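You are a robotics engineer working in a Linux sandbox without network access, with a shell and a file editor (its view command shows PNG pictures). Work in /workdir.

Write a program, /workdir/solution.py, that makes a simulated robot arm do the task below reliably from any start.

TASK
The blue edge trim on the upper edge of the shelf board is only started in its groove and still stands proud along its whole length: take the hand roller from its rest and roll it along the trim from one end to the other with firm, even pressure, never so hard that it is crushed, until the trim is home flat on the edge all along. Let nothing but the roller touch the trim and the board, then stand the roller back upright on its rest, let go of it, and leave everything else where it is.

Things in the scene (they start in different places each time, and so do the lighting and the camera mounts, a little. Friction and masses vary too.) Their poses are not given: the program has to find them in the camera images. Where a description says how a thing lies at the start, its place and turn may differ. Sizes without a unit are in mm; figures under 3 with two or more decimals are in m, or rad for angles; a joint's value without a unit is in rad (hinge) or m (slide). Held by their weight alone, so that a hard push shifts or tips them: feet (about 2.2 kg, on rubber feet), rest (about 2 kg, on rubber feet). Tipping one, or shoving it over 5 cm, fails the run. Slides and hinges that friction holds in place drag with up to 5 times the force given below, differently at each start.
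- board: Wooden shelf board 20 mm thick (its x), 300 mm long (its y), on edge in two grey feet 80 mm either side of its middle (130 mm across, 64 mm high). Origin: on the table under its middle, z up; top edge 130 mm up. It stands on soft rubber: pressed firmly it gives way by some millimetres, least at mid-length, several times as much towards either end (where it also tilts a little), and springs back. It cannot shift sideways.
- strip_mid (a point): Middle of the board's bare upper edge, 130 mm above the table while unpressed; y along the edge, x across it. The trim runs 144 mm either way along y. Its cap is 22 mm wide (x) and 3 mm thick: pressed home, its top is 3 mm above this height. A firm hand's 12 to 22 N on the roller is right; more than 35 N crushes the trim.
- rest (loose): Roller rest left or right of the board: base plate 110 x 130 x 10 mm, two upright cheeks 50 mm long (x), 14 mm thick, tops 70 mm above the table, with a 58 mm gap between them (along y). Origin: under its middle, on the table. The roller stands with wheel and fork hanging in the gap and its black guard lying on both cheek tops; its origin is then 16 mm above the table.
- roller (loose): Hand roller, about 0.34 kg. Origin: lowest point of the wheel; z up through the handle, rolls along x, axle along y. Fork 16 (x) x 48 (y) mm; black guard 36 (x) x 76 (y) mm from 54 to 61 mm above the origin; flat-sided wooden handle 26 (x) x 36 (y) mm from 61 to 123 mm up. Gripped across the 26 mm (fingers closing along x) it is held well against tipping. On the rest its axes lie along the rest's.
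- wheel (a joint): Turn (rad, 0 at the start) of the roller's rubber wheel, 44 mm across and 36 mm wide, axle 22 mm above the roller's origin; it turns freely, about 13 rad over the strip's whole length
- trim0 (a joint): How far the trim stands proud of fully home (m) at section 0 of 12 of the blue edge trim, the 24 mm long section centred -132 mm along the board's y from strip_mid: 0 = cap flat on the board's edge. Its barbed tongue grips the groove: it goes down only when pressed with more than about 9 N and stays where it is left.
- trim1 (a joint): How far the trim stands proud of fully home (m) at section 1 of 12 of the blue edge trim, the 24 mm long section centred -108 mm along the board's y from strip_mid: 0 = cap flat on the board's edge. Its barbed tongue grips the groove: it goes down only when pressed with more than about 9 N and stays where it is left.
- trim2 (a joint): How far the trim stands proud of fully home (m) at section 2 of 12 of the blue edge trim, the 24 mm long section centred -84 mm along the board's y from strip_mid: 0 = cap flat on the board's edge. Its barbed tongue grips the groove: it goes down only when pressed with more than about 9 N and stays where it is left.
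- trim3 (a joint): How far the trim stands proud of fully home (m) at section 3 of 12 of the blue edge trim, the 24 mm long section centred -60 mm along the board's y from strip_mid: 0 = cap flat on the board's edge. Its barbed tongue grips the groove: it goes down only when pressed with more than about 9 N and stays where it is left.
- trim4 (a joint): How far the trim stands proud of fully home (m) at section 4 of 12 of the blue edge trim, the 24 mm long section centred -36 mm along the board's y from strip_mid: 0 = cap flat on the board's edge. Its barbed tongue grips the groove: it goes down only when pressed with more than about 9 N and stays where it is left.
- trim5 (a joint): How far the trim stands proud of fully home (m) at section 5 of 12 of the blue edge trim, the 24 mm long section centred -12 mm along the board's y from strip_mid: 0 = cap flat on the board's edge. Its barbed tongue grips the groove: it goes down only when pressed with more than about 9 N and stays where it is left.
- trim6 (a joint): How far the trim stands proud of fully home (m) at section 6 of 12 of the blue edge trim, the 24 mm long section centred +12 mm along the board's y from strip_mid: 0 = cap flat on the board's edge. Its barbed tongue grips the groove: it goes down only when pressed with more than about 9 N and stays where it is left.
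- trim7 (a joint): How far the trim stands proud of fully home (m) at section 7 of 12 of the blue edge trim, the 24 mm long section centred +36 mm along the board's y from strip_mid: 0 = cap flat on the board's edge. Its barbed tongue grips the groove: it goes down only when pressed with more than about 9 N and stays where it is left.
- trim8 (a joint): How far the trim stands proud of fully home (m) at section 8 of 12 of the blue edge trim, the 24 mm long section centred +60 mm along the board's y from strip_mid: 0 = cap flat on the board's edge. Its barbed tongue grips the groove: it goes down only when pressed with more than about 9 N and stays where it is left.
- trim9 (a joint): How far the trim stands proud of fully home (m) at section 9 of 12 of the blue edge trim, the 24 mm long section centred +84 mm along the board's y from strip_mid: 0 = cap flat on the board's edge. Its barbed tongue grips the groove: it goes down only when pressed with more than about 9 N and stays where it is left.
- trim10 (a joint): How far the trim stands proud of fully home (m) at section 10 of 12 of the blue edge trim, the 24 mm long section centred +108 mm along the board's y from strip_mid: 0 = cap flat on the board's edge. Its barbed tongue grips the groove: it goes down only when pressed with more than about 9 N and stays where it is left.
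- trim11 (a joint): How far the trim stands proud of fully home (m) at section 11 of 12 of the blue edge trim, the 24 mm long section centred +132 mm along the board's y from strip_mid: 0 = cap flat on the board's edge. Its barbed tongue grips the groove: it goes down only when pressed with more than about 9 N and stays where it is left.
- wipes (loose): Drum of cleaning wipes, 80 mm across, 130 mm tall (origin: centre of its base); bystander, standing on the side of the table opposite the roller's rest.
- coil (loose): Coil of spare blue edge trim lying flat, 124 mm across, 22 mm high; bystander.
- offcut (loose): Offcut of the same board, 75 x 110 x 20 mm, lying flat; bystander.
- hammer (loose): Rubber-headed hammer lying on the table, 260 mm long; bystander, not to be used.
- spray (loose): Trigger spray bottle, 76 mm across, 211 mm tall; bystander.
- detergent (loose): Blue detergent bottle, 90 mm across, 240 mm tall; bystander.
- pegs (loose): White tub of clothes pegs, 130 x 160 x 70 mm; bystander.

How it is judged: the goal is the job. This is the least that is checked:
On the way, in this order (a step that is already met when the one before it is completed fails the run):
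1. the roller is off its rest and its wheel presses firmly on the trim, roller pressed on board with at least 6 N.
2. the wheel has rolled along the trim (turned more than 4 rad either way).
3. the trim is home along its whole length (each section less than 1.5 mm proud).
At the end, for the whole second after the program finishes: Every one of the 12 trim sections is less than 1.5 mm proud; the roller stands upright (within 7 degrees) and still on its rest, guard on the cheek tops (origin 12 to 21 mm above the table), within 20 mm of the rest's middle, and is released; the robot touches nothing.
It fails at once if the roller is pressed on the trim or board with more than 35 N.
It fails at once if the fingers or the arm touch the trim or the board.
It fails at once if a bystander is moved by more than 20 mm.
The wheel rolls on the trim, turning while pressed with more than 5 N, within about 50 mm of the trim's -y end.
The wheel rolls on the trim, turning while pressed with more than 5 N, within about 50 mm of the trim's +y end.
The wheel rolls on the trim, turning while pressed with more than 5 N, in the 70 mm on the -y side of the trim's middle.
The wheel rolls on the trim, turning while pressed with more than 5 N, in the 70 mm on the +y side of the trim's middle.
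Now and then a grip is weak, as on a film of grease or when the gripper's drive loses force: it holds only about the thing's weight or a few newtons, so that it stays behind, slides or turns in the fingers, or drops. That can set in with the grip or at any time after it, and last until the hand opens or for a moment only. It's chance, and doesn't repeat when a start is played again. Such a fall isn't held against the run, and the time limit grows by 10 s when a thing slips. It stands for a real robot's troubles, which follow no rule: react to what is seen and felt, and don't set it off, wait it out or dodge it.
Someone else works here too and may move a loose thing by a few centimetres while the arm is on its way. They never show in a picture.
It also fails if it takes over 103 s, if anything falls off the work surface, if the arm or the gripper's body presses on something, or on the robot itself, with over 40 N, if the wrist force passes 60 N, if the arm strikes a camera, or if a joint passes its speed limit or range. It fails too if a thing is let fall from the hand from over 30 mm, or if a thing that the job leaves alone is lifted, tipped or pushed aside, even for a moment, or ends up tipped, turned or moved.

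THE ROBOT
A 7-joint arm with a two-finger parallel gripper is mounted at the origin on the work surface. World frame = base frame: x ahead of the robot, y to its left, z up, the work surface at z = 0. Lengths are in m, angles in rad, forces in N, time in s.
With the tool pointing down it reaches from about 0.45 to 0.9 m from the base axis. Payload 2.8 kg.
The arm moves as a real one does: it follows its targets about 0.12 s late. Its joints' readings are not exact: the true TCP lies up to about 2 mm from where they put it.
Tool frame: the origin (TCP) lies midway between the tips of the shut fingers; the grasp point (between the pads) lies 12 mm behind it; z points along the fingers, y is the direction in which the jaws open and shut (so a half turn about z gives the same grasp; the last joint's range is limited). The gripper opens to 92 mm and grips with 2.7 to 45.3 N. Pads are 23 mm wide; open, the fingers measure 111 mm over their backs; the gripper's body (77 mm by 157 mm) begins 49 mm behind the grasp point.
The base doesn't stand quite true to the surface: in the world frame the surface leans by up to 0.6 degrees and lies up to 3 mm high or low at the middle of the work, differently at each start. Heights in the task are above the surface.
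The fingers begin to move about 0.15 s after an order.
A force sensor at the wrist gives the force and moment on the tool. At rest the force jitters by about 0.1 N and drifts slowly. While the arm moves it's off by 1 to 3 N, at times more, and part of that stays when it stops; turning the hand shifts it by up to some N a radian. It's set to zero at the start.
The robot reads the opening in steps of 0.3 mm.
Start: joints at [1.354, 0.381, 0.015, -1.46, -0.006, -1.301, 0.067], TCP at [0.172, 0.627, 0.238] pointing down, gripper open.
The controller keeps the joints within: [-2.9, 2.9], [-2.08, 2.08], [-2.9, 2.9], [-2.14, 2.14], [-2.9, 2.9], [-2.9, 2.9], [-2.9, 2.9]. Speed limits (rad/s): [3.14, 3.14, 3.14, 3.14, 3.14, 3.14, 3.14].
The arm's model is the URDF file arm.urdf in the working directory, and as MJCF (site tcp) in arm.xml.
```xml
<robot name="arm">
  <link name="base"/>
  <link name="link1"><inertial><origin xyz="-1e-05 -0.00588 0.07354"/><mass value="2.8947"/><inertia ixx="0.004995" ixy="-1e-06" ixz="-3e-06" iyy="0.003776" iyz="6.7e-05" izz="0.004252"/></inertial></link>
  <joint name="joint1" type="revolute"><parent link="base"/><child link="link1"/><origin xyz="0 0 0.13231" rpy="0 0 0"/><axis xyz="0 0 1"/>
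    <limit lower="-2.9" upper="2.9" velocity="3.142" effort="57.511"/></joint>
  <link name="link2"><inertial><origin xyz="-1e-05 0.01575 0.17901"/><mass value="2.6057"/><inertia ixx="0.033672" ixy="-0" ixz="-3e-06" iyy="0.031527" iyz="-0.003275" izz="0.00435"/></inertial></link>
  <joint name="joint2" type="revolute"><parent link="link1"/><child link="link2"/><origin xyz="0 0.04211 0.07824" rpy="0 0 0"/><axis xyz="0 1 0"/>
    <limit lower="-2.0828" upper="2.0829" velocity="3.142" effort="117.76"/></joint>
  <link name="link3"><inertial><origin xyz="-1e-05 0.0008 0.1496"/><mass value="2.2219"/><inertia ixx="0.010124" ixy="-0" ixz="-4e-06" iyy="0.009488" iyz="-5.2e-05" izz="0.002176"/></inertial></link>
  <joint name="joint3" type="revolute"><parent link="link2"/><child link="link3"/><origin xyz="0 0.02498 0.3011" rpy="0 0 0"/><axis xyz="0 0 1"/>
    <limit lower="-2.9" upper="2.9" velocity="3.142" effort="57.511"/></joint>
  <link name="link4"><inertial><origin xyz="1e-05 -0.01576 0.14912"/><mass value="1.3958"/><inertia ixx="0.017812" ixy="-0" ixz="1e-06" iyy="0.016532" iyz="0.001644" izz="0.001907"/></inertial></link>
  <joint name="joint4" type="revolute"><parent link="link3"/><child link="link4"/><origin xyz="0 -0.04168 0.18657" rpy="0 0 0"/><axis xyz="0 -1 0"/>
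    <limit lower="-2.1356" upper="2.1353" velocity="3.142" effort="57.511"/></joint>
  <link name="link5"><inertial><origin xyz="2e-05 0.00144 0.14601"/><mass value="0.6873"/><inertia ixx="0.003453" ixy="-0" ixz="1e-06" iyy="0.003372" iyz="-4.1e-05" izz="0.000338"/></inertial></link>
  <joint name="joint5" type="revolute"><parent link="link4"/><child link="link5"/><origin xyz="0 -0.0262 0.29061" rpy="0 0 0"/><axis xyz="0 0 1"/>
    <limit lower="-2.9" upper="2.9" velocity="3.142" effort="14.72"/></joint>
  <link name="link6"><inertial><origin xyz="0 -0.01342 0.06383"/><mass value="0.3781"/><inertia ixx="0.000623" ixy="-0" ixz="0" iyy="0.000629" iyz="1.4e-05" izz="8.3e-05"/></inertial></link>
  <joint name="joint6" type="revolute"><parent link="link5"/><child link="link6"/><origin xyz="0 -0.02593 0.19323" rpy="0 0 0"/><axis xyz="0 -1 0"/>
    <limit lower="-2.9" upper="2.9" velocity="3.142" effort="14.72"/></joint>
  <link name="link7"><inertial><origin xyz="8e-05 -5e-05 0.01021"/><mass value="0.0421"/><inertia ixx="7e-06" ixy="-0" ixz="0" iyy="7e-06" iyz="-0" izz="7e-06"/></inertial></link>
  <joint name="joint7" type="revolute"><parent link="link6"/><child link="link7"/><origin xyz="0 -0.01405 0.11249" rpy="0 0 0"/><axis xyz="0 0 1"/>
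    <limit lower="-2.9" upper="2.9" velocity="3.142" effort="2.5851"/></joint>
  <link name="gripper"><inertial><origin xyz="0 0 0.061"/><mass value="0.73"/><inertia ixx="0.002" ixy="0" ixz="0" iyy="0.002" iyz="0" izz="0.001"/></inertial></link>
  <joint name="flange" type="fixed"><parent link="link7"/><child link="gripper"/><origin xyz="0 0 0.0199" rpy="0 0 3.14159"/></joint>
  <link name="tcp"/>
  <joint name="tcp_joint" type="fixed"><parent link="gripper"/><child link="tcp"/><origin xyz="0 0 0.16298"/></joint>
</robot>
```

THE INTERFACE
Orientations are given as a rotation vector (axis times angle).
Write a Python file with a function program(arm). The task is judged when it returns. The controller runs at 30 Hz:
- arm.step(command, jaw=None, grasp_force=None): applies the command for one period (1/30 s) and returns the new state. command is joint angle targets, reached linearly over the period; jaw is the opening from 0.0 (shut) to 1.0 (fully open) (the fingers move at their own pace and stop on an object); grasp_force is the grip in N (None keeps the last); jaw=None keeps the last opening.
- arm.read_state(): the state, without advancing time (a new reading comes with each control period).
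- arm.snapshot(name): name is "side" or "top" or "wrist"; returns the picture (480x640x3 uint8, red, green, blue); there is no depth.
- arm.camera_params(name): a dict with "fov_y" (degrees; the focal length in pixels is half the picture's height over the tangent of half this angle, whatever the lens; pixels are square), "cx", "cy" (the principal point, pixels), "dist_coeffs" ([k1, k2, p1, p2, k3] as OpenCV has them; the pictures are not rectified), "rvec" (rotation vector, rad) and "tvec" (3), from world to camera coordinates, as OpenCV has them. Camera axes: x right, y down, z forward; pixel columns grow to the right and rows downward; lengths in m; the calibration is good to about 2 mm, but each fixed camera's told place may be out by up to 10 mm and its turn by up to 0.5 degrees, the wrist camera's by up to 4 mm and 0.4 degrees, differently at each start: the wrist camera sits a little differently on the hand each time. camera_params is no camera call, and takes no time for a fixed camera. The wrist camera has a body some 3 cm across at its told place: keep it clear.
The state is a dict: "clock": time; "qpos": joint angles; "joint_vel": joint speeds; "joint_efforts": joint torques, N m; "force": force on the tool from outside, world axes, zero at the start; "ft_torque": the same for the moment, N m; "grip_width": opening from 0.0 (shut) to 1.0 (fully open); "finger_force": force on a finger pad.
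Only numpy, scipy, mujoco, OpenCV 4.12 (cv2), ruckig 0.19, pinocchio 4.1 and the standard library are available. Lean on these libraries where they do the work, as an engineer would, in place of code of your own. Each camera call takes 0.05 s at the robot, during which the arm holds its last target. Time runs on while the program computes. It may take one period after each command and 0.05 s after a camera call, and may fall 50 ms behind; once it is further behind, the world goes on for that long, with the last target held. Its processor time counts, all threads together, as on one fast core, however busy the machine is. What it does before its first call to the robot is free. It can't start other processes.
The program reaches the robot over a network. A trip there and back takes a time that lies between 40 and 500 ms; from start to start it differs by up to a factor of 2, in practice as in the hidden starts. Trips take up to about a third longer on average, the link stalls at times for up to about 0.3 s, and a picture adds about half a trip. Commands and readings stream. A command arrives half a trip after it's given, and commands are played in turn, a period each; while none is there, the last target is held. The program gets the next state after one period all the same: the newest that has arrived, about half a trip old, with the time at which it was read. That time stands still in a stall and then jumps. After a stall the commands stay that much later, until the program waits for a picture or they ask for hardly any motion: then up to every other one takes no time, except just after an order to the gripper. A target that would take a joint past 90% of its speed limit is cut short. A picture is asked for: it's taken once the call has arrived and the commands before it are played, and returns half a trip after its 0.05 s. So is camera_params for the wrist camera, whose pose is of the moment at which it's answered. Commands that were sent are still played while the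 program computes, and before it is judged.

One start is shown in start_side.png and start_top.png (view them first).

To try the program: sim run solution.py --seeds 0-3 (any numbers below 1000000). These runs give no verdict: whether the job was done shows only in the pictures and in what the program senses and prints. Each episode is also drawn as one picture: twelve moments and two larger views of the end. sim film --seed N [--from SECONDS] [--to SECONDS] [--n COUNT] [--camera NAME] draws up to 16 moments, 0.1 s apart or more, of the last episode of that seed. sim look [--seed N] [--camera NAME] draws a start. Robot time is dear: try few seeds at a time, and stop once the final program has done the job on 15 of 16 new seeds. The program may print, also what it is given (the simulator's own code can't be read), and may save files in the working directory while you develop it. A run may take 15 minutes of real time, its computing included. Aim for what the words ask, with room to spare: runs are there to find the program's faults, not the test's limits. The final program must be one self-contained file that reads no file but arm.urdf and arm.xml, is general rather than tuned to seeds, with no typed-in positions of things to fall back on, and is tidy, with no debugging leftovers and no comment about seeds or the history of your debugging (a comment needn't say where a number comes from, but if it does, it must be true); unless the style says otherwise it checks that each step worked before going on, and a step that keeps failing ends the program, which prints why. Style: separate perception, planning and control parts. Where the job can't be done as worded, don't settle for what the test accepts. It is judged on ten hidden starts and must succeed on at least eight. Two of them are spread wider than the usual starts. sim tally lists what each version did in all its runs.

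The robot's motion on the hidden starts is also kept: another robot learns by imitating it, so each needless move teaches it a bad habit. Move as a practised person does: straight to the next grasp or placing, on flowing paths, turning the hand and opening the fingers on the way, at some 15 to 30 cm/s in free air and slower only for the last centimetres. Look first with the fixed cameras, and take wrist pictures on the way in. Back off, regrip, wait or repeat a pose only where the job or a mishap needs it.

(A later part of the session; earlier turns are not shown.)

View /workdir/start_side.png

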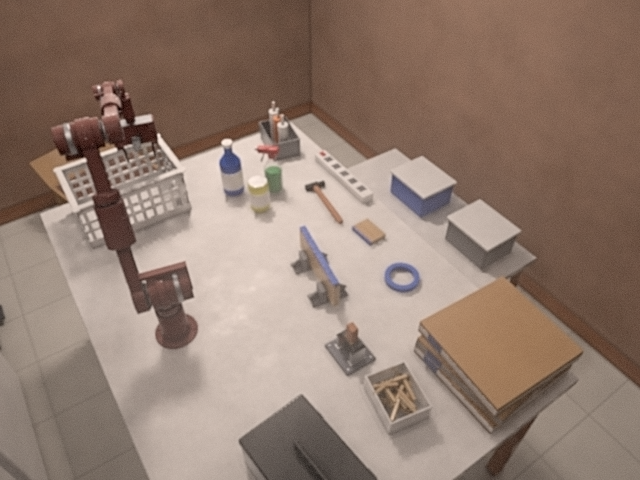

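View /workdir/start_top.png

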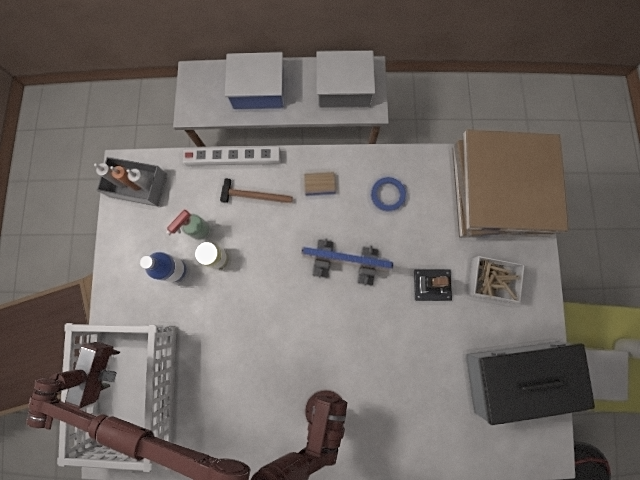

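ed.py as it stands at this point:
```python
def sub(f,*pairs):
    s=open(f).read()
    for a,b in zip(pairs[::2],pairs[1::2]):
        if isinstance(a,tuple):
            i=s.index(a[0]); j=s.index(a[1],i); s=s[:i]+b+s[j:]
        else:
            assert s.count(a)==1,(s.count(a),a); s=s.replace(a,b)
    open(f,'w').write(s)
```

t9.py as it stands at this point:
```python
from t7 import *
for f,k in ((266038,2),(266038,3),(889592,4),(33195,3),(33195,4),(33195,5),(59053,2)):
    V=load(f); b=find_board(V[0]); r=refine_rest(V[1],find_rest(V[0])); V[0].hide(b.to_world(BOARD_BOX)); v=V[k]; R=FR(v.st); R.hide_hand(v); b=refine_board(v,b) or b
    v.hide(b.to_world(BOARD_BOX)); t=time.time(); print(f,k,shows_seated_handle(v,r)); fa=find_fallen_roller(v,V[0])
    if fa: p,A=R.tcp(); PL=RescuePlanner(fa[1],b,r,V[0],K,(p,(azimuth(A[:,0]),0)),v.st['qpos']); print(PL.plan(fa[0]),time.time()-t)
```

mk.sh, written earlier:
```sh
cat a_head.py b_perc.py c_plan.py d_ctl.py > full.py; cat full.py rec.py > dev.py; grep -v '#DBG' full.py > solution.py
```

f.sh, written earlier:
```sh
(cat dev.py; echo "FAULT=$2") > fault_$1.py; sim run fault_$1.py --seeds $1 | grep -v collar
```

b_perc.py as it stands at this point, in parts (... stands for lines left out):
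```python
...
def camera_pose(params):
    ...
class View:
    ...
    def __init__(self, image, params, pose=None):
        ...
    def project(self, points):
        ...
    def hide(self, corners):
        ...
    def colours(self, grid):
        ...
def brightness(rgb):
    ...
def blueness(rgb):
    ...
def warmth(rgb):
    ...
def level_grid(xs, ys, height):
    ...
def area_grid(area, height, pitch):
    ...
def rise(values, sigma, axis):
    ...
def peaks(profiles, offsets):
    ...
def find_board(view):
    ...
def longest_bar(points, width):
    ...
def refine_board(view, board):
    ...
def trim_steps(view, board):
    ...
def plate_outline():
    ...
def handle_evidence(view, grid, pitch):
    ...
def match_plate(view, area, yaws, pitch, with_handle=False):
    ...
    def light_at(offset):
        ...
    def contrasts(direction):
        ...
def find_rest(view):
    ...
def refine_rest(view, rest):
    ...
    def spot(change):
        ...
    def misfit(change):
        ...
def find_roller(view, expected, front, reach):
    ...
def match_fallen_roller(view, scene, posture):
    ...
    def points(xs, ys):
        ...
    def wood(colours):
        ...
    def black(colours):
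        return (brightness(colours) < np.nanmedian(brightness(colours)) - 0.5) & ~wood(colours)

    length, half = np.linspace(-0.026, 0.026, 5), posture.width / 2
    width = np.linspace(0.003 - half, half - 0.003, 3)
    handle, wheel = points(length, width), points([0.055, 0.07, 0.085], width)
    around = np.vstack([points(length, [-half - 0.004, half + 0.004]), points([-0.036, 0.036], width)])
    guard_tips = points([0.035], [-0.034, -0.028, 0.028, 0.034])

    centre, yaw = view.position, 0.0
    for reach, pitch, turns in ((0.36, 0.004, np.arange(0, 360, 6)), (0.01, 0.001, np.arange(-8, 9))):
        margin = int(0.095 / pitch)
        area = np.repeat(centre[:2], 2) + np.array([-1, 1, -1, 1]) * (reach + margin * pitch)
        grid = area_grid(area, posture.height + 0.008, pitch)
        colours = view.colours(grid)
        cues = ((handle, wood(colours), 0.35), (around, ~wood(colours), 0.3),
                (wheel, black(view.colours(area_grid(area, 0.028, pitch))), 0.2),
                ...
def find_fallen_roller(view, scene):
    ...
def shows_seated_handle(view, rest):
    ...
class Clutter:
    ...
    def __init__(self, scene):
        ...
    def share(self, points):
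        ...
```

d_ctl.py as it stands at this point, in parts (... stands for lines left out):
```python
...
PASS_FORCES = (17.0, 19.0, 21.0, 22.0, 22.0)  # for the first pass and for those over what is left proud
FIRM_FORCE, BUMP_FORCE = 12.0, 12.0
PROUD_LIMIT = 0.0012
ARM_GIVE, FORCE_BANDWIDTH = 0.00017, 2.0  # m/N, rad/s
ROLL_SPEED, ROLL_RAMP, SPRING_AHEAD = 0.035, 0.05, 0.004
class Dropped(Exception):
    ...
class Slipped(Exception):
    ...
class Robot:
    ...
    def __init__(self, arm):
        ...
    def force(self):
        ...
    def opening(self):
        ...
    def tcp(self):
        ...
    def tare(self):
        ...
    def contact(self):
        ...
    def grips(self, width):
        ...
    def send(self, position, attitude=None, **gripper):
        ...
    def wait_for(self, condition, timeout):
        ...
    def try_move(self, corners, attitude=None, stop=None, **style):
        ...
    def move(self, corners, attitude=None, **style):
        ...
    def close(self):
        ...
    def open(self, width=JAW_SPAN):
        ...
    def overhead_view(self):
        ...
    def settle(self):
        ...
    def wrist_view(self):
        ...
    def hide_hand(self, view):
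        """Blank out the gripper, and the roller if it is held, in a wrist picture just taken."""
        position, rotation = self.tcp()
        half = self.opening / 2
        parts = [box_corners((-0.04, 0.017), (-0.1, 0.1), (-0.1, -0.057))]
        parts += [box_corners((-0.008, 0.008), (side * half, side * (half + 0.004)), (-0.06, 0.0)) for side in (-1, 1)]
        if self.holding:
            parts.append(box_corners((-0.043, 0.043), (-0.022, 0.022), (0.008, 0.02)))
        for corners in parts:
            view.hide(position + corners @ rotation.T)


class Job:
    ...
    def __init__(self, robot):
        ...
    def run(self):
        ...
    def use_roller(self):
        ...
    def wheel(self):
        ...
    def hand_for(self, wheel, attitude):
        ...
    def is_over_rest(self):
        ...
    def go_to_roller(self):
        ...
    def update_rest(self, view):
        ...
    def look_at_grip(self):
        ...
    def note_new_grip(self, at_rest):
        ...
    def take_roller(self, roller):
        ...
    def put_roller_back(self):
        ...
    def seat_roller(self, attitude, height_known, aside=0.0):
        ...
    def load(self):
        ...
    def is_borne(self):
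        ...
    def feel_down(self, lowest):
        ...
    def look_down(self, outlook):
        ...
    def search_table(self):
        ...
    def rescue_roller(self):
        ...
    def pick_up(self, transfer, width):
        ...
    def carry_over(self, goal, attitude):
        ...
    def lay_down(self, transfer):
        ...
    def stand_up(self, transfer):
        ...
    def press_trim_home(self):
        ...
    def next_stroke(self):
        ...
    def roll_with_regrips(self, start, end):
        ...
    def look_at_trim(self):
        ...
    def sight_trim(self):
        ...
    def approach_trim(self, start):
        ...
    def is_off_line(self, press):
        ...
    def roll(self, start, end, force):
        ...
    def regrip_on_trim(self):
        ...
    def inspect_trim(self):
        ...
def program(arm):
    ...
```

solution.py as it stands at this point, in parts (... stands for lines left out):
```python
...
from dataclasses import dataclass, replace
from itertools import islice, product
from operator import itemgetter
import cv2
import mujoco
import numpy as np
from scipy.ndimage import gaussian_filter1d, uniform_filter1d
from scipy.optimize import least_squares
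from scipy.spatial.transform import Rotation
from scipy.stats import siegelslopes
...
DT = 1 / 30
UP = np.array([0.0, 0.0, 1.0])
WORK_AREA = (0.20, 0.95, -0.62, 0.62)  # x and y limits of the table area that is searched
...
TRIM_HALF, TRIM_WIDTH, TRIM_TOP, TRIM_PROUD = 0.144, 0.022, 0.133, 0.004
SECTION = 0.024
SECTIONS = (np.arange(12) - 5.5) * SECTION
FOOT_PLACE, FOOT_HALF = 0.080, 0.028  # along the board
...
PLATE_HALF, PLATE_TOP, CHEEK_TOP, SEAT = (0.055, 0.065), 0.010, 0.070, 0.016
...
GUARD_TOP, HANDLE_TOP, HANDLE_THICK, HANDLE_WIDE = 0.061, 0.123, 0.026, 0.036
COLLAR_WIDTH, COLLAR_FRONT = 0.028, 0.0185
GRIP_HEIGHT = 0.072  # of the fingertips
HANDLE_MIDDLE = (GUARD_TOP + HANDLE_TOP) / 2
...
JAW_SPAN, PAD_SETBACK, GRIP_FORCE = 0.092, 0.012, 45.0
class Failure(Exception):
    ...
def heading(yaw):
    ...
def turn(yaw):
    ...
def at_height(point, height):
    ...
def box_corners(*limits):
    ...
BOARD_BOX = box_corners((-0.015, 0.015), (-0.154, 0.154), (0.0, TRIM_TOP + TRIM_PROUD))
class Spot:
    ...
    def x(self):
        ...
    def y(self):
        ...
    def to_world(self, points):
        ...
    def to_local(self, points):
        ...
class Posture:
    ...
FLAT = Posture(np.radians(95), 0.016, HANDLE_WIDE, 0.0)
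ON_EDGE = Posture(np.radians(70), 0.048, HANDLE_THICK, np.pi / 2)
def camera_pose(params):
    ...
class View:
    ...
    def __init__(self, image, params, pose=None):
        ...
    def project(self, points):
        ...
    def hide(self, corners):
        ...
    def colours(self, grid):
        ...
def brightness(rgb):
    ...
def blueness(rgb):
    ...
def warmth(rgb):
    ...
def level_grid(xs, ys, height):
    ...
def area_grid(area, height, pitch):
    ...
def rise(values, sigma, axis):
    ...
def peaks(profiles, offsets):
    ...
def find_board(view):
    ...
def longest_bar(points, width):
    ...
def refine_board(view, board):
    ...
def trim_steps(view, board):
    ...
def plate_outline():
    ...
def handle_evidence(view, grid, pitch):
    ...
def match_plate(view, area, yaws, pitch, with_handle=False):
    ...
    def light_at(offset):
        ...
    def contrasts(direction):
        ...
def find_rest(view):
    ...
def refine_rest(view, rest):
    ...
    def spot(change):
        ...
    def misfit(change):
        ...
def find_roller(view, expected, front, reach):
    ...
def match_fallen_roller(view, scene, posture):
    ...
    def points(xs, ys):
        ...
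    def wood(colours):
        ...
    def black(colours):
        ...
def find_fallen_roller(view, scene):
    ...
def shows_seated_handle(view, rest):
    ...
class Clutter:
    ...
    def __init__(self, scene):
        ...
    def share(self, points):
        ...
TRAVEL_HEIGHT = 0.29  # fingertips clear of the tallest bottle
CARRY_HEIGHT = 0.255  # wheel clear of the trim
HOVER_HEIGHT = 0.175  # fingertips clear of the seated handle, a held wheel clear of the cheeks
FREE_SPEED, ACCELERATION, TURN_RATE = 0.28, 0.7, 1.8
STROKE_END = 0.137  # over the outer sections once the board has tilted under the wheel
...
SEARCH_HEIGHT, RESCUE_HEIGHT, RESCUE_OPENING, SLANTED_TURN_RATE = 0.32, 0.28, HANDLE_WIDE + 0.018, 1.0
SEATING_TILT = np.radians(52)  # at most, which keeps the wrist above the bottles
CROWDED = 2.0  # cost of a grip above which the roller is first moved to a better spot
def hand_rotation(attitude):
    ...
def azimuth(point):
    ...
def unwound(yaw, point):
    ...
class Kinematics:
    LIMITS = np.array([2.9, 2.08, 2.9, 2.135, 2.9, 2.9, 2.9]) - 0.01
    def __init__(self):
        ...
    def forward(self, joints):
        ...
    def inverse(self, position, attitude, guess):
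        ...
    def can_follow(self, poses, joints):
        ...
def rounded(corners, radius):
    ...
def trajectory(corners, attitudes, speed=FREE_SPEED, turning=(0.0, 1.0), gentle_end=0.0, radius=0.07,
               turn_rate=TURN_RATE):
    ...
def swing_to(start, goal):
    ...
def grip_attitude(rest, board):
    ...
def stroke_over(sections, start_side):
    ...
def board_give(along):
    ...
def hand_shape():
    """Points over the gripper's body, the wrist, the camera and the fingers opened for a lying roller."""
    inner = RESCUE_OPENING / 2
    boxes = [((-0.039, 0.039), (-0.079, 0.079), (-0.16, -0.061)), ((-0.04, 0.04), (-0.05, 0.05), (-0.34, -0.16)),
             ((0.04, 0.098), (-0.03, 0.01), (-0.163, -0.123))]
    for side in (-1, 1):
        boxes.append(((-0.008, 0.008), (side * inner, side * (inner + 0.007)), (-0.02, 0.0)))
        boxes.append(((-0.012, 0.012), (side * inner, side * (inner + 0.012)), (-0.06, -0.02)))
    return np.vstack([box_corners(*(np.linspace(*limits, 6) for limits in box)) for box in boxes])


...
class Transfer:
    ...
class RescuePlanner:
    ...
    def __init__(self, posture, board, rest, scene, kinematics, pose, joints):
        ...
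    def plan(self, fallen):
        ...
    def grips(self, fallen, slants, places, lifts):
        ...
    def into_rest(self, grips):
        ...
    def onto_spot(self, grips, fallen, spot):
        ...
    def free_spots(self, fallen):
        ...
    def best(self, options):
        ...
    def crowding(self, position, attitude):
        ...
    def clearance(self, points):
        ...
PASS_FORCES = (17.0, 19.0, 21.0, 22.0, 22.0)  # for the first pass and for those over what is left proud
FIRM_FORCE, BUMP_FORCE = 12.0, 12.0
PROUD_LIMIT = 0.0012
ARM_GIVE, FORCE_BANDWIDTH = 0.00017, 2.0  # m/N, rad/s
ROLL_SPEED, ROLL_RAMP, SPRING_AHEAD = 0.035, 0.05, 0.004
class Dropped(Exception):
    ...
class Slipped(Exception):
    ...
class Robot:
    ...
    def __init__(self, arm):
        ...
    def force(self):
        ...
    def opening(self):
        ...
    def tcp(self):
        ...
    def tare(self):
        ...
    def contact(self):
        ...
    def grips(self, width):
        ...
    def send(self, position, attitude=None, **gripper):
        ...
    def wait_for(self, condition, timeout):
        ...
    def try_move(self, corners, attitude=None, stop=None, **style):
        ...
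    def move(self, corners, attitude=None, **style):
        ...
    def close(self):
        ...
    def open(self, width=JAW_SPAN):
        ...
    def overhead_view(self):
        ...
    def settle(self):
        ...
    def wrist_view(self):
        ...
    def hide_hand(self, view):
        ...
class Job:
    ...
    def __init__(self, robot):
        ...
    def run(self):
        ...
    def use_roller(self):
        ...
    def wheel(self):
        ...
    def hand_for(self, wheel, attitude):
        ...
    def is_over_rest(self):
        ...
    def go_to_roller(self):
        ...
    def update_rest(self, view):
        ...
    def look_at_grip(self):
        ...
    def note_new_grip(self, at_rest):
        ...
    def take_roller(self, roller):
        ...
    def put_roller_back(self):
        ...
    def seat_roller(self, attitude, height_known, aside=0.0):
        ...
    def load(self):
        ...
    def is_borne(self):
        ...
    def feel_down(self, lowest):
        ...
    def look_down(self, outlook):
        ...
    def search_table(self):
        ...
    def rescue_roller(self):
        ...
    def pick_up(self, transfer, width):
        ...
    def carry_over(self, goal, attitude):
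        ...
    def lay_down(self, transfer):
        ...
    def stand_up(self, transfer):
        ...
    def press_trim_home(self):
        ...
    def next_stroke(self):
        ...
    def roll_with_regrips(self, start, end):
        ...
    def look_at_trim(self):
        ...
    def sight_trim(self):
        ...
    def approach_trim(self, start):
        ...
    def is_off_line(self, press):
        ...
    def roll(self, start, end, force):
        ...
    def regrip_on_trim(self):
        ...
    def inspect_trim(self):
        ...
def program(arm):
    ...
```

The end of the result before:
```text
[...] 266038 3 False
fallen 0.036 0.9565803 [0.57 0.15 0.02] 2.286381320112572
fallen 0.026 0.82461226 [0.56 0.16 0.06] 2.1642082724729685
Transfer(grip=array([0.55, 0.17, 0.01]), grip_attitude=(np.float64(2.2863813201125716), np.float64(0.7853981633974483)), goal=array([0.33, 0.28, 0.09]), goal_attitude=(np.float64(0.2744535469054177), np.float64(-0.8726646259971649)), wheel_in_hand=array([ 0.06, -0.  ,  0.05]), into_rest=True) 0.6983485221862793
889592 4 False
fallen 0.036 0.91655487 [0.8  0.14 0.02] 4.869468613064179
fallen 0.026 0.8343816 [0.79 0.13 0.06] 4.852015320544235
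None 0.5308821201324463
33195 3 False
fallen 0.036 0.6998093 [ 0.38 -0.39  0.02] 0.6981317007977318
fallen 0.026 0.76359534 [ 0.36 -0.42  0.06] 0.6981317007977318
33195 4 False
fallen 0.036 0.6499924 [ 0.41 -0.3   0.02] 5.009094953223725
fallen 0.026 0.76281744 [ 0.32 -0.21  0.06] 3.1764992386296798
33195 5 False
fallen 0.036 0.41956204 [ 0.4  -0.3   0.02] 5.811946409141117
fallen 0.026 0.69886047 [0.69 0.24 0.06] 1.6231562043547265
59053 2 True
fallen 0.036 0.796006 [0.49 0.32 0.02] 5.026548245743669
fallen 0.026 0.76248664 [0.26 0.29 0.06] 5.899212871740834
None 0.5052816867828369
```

```bash
cd /workdir; python3 - <<'E'
from ed import sub
sub('b_perc.py',"wood(colours), 0.35), (around, ~wood(colours), 0.3)","wood(colours), 0.45), (around, ~wood(colours), 0.25)","pitch))), 0.2)","pitch))), 0.15)","-0.3))","-0.4))")
sub('d_ctl.py',("        parts += [box","        if self.holding:\n            parts"),'''        for side in (-1, 1):
            tip = box_corners((-0.008, 0.008), (side * (half - 0.003), side * (half + 0.007)), (0.002,))
            root = box_corners((-0.012, 0.018), (side * (half - 0.003), side * (half + 0.012)), (-0.06,))
            parts.append(np.vstack([tip, root]))
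''')
E
sh mk.sh; python3 t9.py; (sh f.sh 16 "('drop',1.2,.3)"; sh f.sh 14 "('drop',1.8,.3)"; sh f.sh 24 "('drop',0.55,.3)" ) | grep -v 'Spot('
```

```text
266038 2 False
fallen 0.036 0.8997558 [0.44 0.1  0.02] 2.303834612632515
fallen 0.026 0.85086775 [0.44 0.1  0.06] 2.356194490192345
Transfer(grip=array([0.43, 0.1 , 0.01]), grip_attitude=(np.float64(2.3038346126325147), np.float64(0.0)), goal=array([0.55, 0.17, 0.01]), goal_attitude=(np.float64(2.3038346126325138), np.float64(0.0)), wheel_in_hand=array([ 0.08, -0.  , -0.01]), into_rest=False) 0.7912454605102539
266038 3 False
fallen 0.036 0.9481102 [0.57 0.15 0.02] 2.286381320112572
fallen 0.026 0.82770914 [0.56 0.16 0.06] 2.1642082724729685
Transfer(grip=array([0.55, 0.17, 0.01]), grip_attitude=(np.float64(2.2863813201125716), np.float64(0.7853981633974483)), goal=array([0.33, 0.28, 0.09]), goal_attitude=(np.float64(0.2744535469054177), np.float64(-0.8726646259971649)), wheel_in_hand=array([ 0.06, -0.  ,  0.05]), into_rest=True) 0.6067349910736084
889592 4 False
fallen 0.036 0.91772956 [0.8  0.14 0.02] 4.869468613064179
fallen 0.026 0.85385484 [0.79 0.13 0.06] 4.852015320544235
None 0.29782724380493164
33195 3 False
fallen 0.036 0.5365516 [ 0.3  -0.21  0.02] 3.4033920413889427
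fallen 0.026 0.76891935 [ 0.32 -0.21  0.06] 3.420845333908886
33195 4 False
fallen 0.036 0.5918374 [ 0.31 -0.22  0.02] 3.351032163829113
fallen 0.026 0.7251611 [ 0.32 -0.21  0.06] 3.12413936106985
33195 5 False
fallen 0.036 0.5499234 [ 0.49 -0.31  0.02] 3.8920842319473548
fallen 0.026 0.6522143 [0.69 0.22 0.06] 1.3962634015954636
59053 2 True
fallen 0.036 0.77522403 [0.49 0.32 0.02] 5.026548245743669
fallen 0.026 0.6917275 [0.49 0.33 0.06] 4.50294947014537
seed 16: ran (77.13 s, 0.72 s of it while the program computed)
  peaks (forces smoothed over 0.04 s; joint_speed as a share of its limit): {'wrist_N': 18.61, 'joint_speed': 0.64}; upsets: ['feet was moved 20 mm at 12.6 s']
  printed:
    FAULT ('drop', 1.2, 0.3) 6.5083
    The roller has left the fingers.
    fallen 0.036 0.91111374 [0.43750919 0.09670189 0.024     ] 2.3038346126325147
    fallen 0.026 0.84453696 [0.44150919 0.09970189 0.056     ] 2.356194490192345
    8.775 Transfer(grip=array([0.43150993, 0.10336474, 0.01020808]), grip_attitude=(np.float64(2.3038346126325147), np.float64(0.0)), goal=array([0.55400074, 0.16666285, 0.01020808]), goal_attitude=(np.float64(2.3038346126325155), np.float64(0.0)), wheel_in_hand=array([ 8.26841599e-02,  8.51950520e-20, -1.32339266e-02]), into_rest=False)
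    fallen 0.036 0.9515952 [0.56434525 0.15438116 0.024     ] 2.286381320112572
    fallen 0.026 0.8224445 [0.56034525 0.16038116 0.056     ] 2.199114857512855
    22.425 Transfer(grip=array([0.55289634, 0.16755163, 0.0137228 ]), grip_attitude=(np.float64(2.2863813201125724), np.float64(0.7853981633974483)), goal=array([0.33403389, 0.27524726, 0.09018729]), goal_attitude=(np.float64(0.275434292654285), np.float64(-0.8726646259971649)), wheel_in_hand=array([5.93390481e-02, 1.04206212e-16, 4.55940123e-02]), into_rest=True)
    seat err 0.004912353614691889 [-0.76544577  0.51437673 -0.82220777]
    42.1667 in hand [-0.001  -0.0011  0.072 ] [ 0.0006 -0.0013  0.068 ] [-0.001  -0.0011  0.072 ]
    slip 51.0 0.1386720759498217 0.12660436171946307 16.449006007820373
    51.7333 in hand [-0.0062 -0.0011  0.0719] [-0.0009 -0.0019  0.0593] [-0.001  -0.0018  0.0597]
    The grip gave way; renewing it with the roller standing on the trim.
    slip 60.0333 0.13664921067868716 0.12462892547628623 17.618333594744396
    60.7667 in hand [-0.0055 -0.0012  0.072 ] [ 0.0003 -0.002   0.0582] [ 0.     -0.0019  0.0589]
    The grip gave way; renewing it with the roller standing on the trim.
    rolled 0.13589589863343995 0.13566823349383816 0
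    67.9 in hand [ 0.0007 -0.0017  0.072 ] [ 0.0018 -0.0018  0.0693] [ 0.0007 -0.0017  0.072 ]
    steps [ 0.2  0.   0.2  nan  nan  nan  nan -0.1  nan  0.   0.4  0.8]
    70.6417 in hand [ 0.0007 -0.0018  0.072 ] [ 0.0023 -0.002   0.068 ] [ 0.0007 -0.0018  0.072 ]
    seat err 0.0017072813950185228 [-0.30092657 -0.36270647 -1.08489497]
    The trim is home and the roller is back on its rest.
    LOG d/r_266038.pkl
seed 16 drawn, picture: /workdir/pics/film_31_16.png
1 run
seed 14: ran (16.54 s, 0.57 s of it while the program computed)
  peaks (forces smoothed over 0.04 s; joint_speed as a share of its limit): {'wrist_N': 4.31, 'joint_speed': 0.49}
  printed:
    FAULT ('drop', 1.8, 0.3) 9.675
    10.0917 in hand [ 0.009  -0.0022  0.072 ] [-0.0007 -0.0008  0.1015] [ 0.     -0.0009  0.0994]
    The roller has slipped in the fingers; taking a new grip at the rest.
    The roller has left the fingers.
    fallen 0.036 0.55000013 [ 0.36728874 -0.33067443  0.024     ] -0.13962634015954636
    fallen 0.026 0.7410528 [ 0.31128874 -0.20067443  0.056     ] 3.3510321638291125
    fallen 0.036 0.63222736 [ 0.29769041 -0.20919741  0.024     ] 3.351032163829113
    fallen 0.026 0.76926243 [ 0.29869041 -0.19719741  0.056     ] 3.1764992386296798
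    fallen 0.036 0.54992676 [ 0.48790527 -0.30839335  0.024     ] 3.8920842319473548
    fallen 0.026 0.65303034 [0.69090527 0.22360665 0.056     ] 1.3962634015954636
    Stopped: the roller is neither on its rest nor lying on the table nearby.
    LOG d/r_33195.pkl
seed 14 drawn, picture: /workdir/pics/film_32_14.png
1 run
seed 24: ran (24.93 s, 0.17 s of it while the program computed)
  peaks (forces smoothed over 0.04 s; joint_speed as a share of its limit): {'wrist_N': 6.04, 'joint_speed': 0.45}; upsets: ['feet was moved 35 mm at 14.8 s']
  printed:
    FAULT ('drop', 0.55, 0.3) 6.0333
    The roller has left the fingers.
    14.1 in hand [-0.0022 -0.0035  0.072 ] [-0.0001 -0.0037  0.0667] [-0.0022 -0.0035  0.072 ]
    slip 16.2667 None 0.1206662679625731 -0.4346017345878601
    16.6083 in hand [-0.002 -0.004  0.072] [-0.0009 -0.0041  0.0693] [-0.002 -0.004  0.072]
    The wheel has lost the trim; looking again.
    17.9167 in hand [-0.002 -0.004  0.072] [-0.0009 -0.0041  0.0693] [-0.002 -0.004  0.072]
    None
    20.1667 in hand [-0.0017 -0.004   0.072 ] [-0.0017 -0.004   0.072 ] [-0.0017 -0.004   0.072 ]
    seat err 0.000626349695897227 [-0.42190732  0.40768215 -1.55130772]
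    Stopped: the trim is not in the wrist picture.
    LOG d/r_59053.pkl
seed 24 drawn, picture: /workdir/pics/film_33_24.png
1 run
```

```bash
cd /workdir; python3 show.py 266038 38 68; cp p.png p2.png; python3 show.py 59053
```

View /workdir/p2.png

View /workdir/m.png

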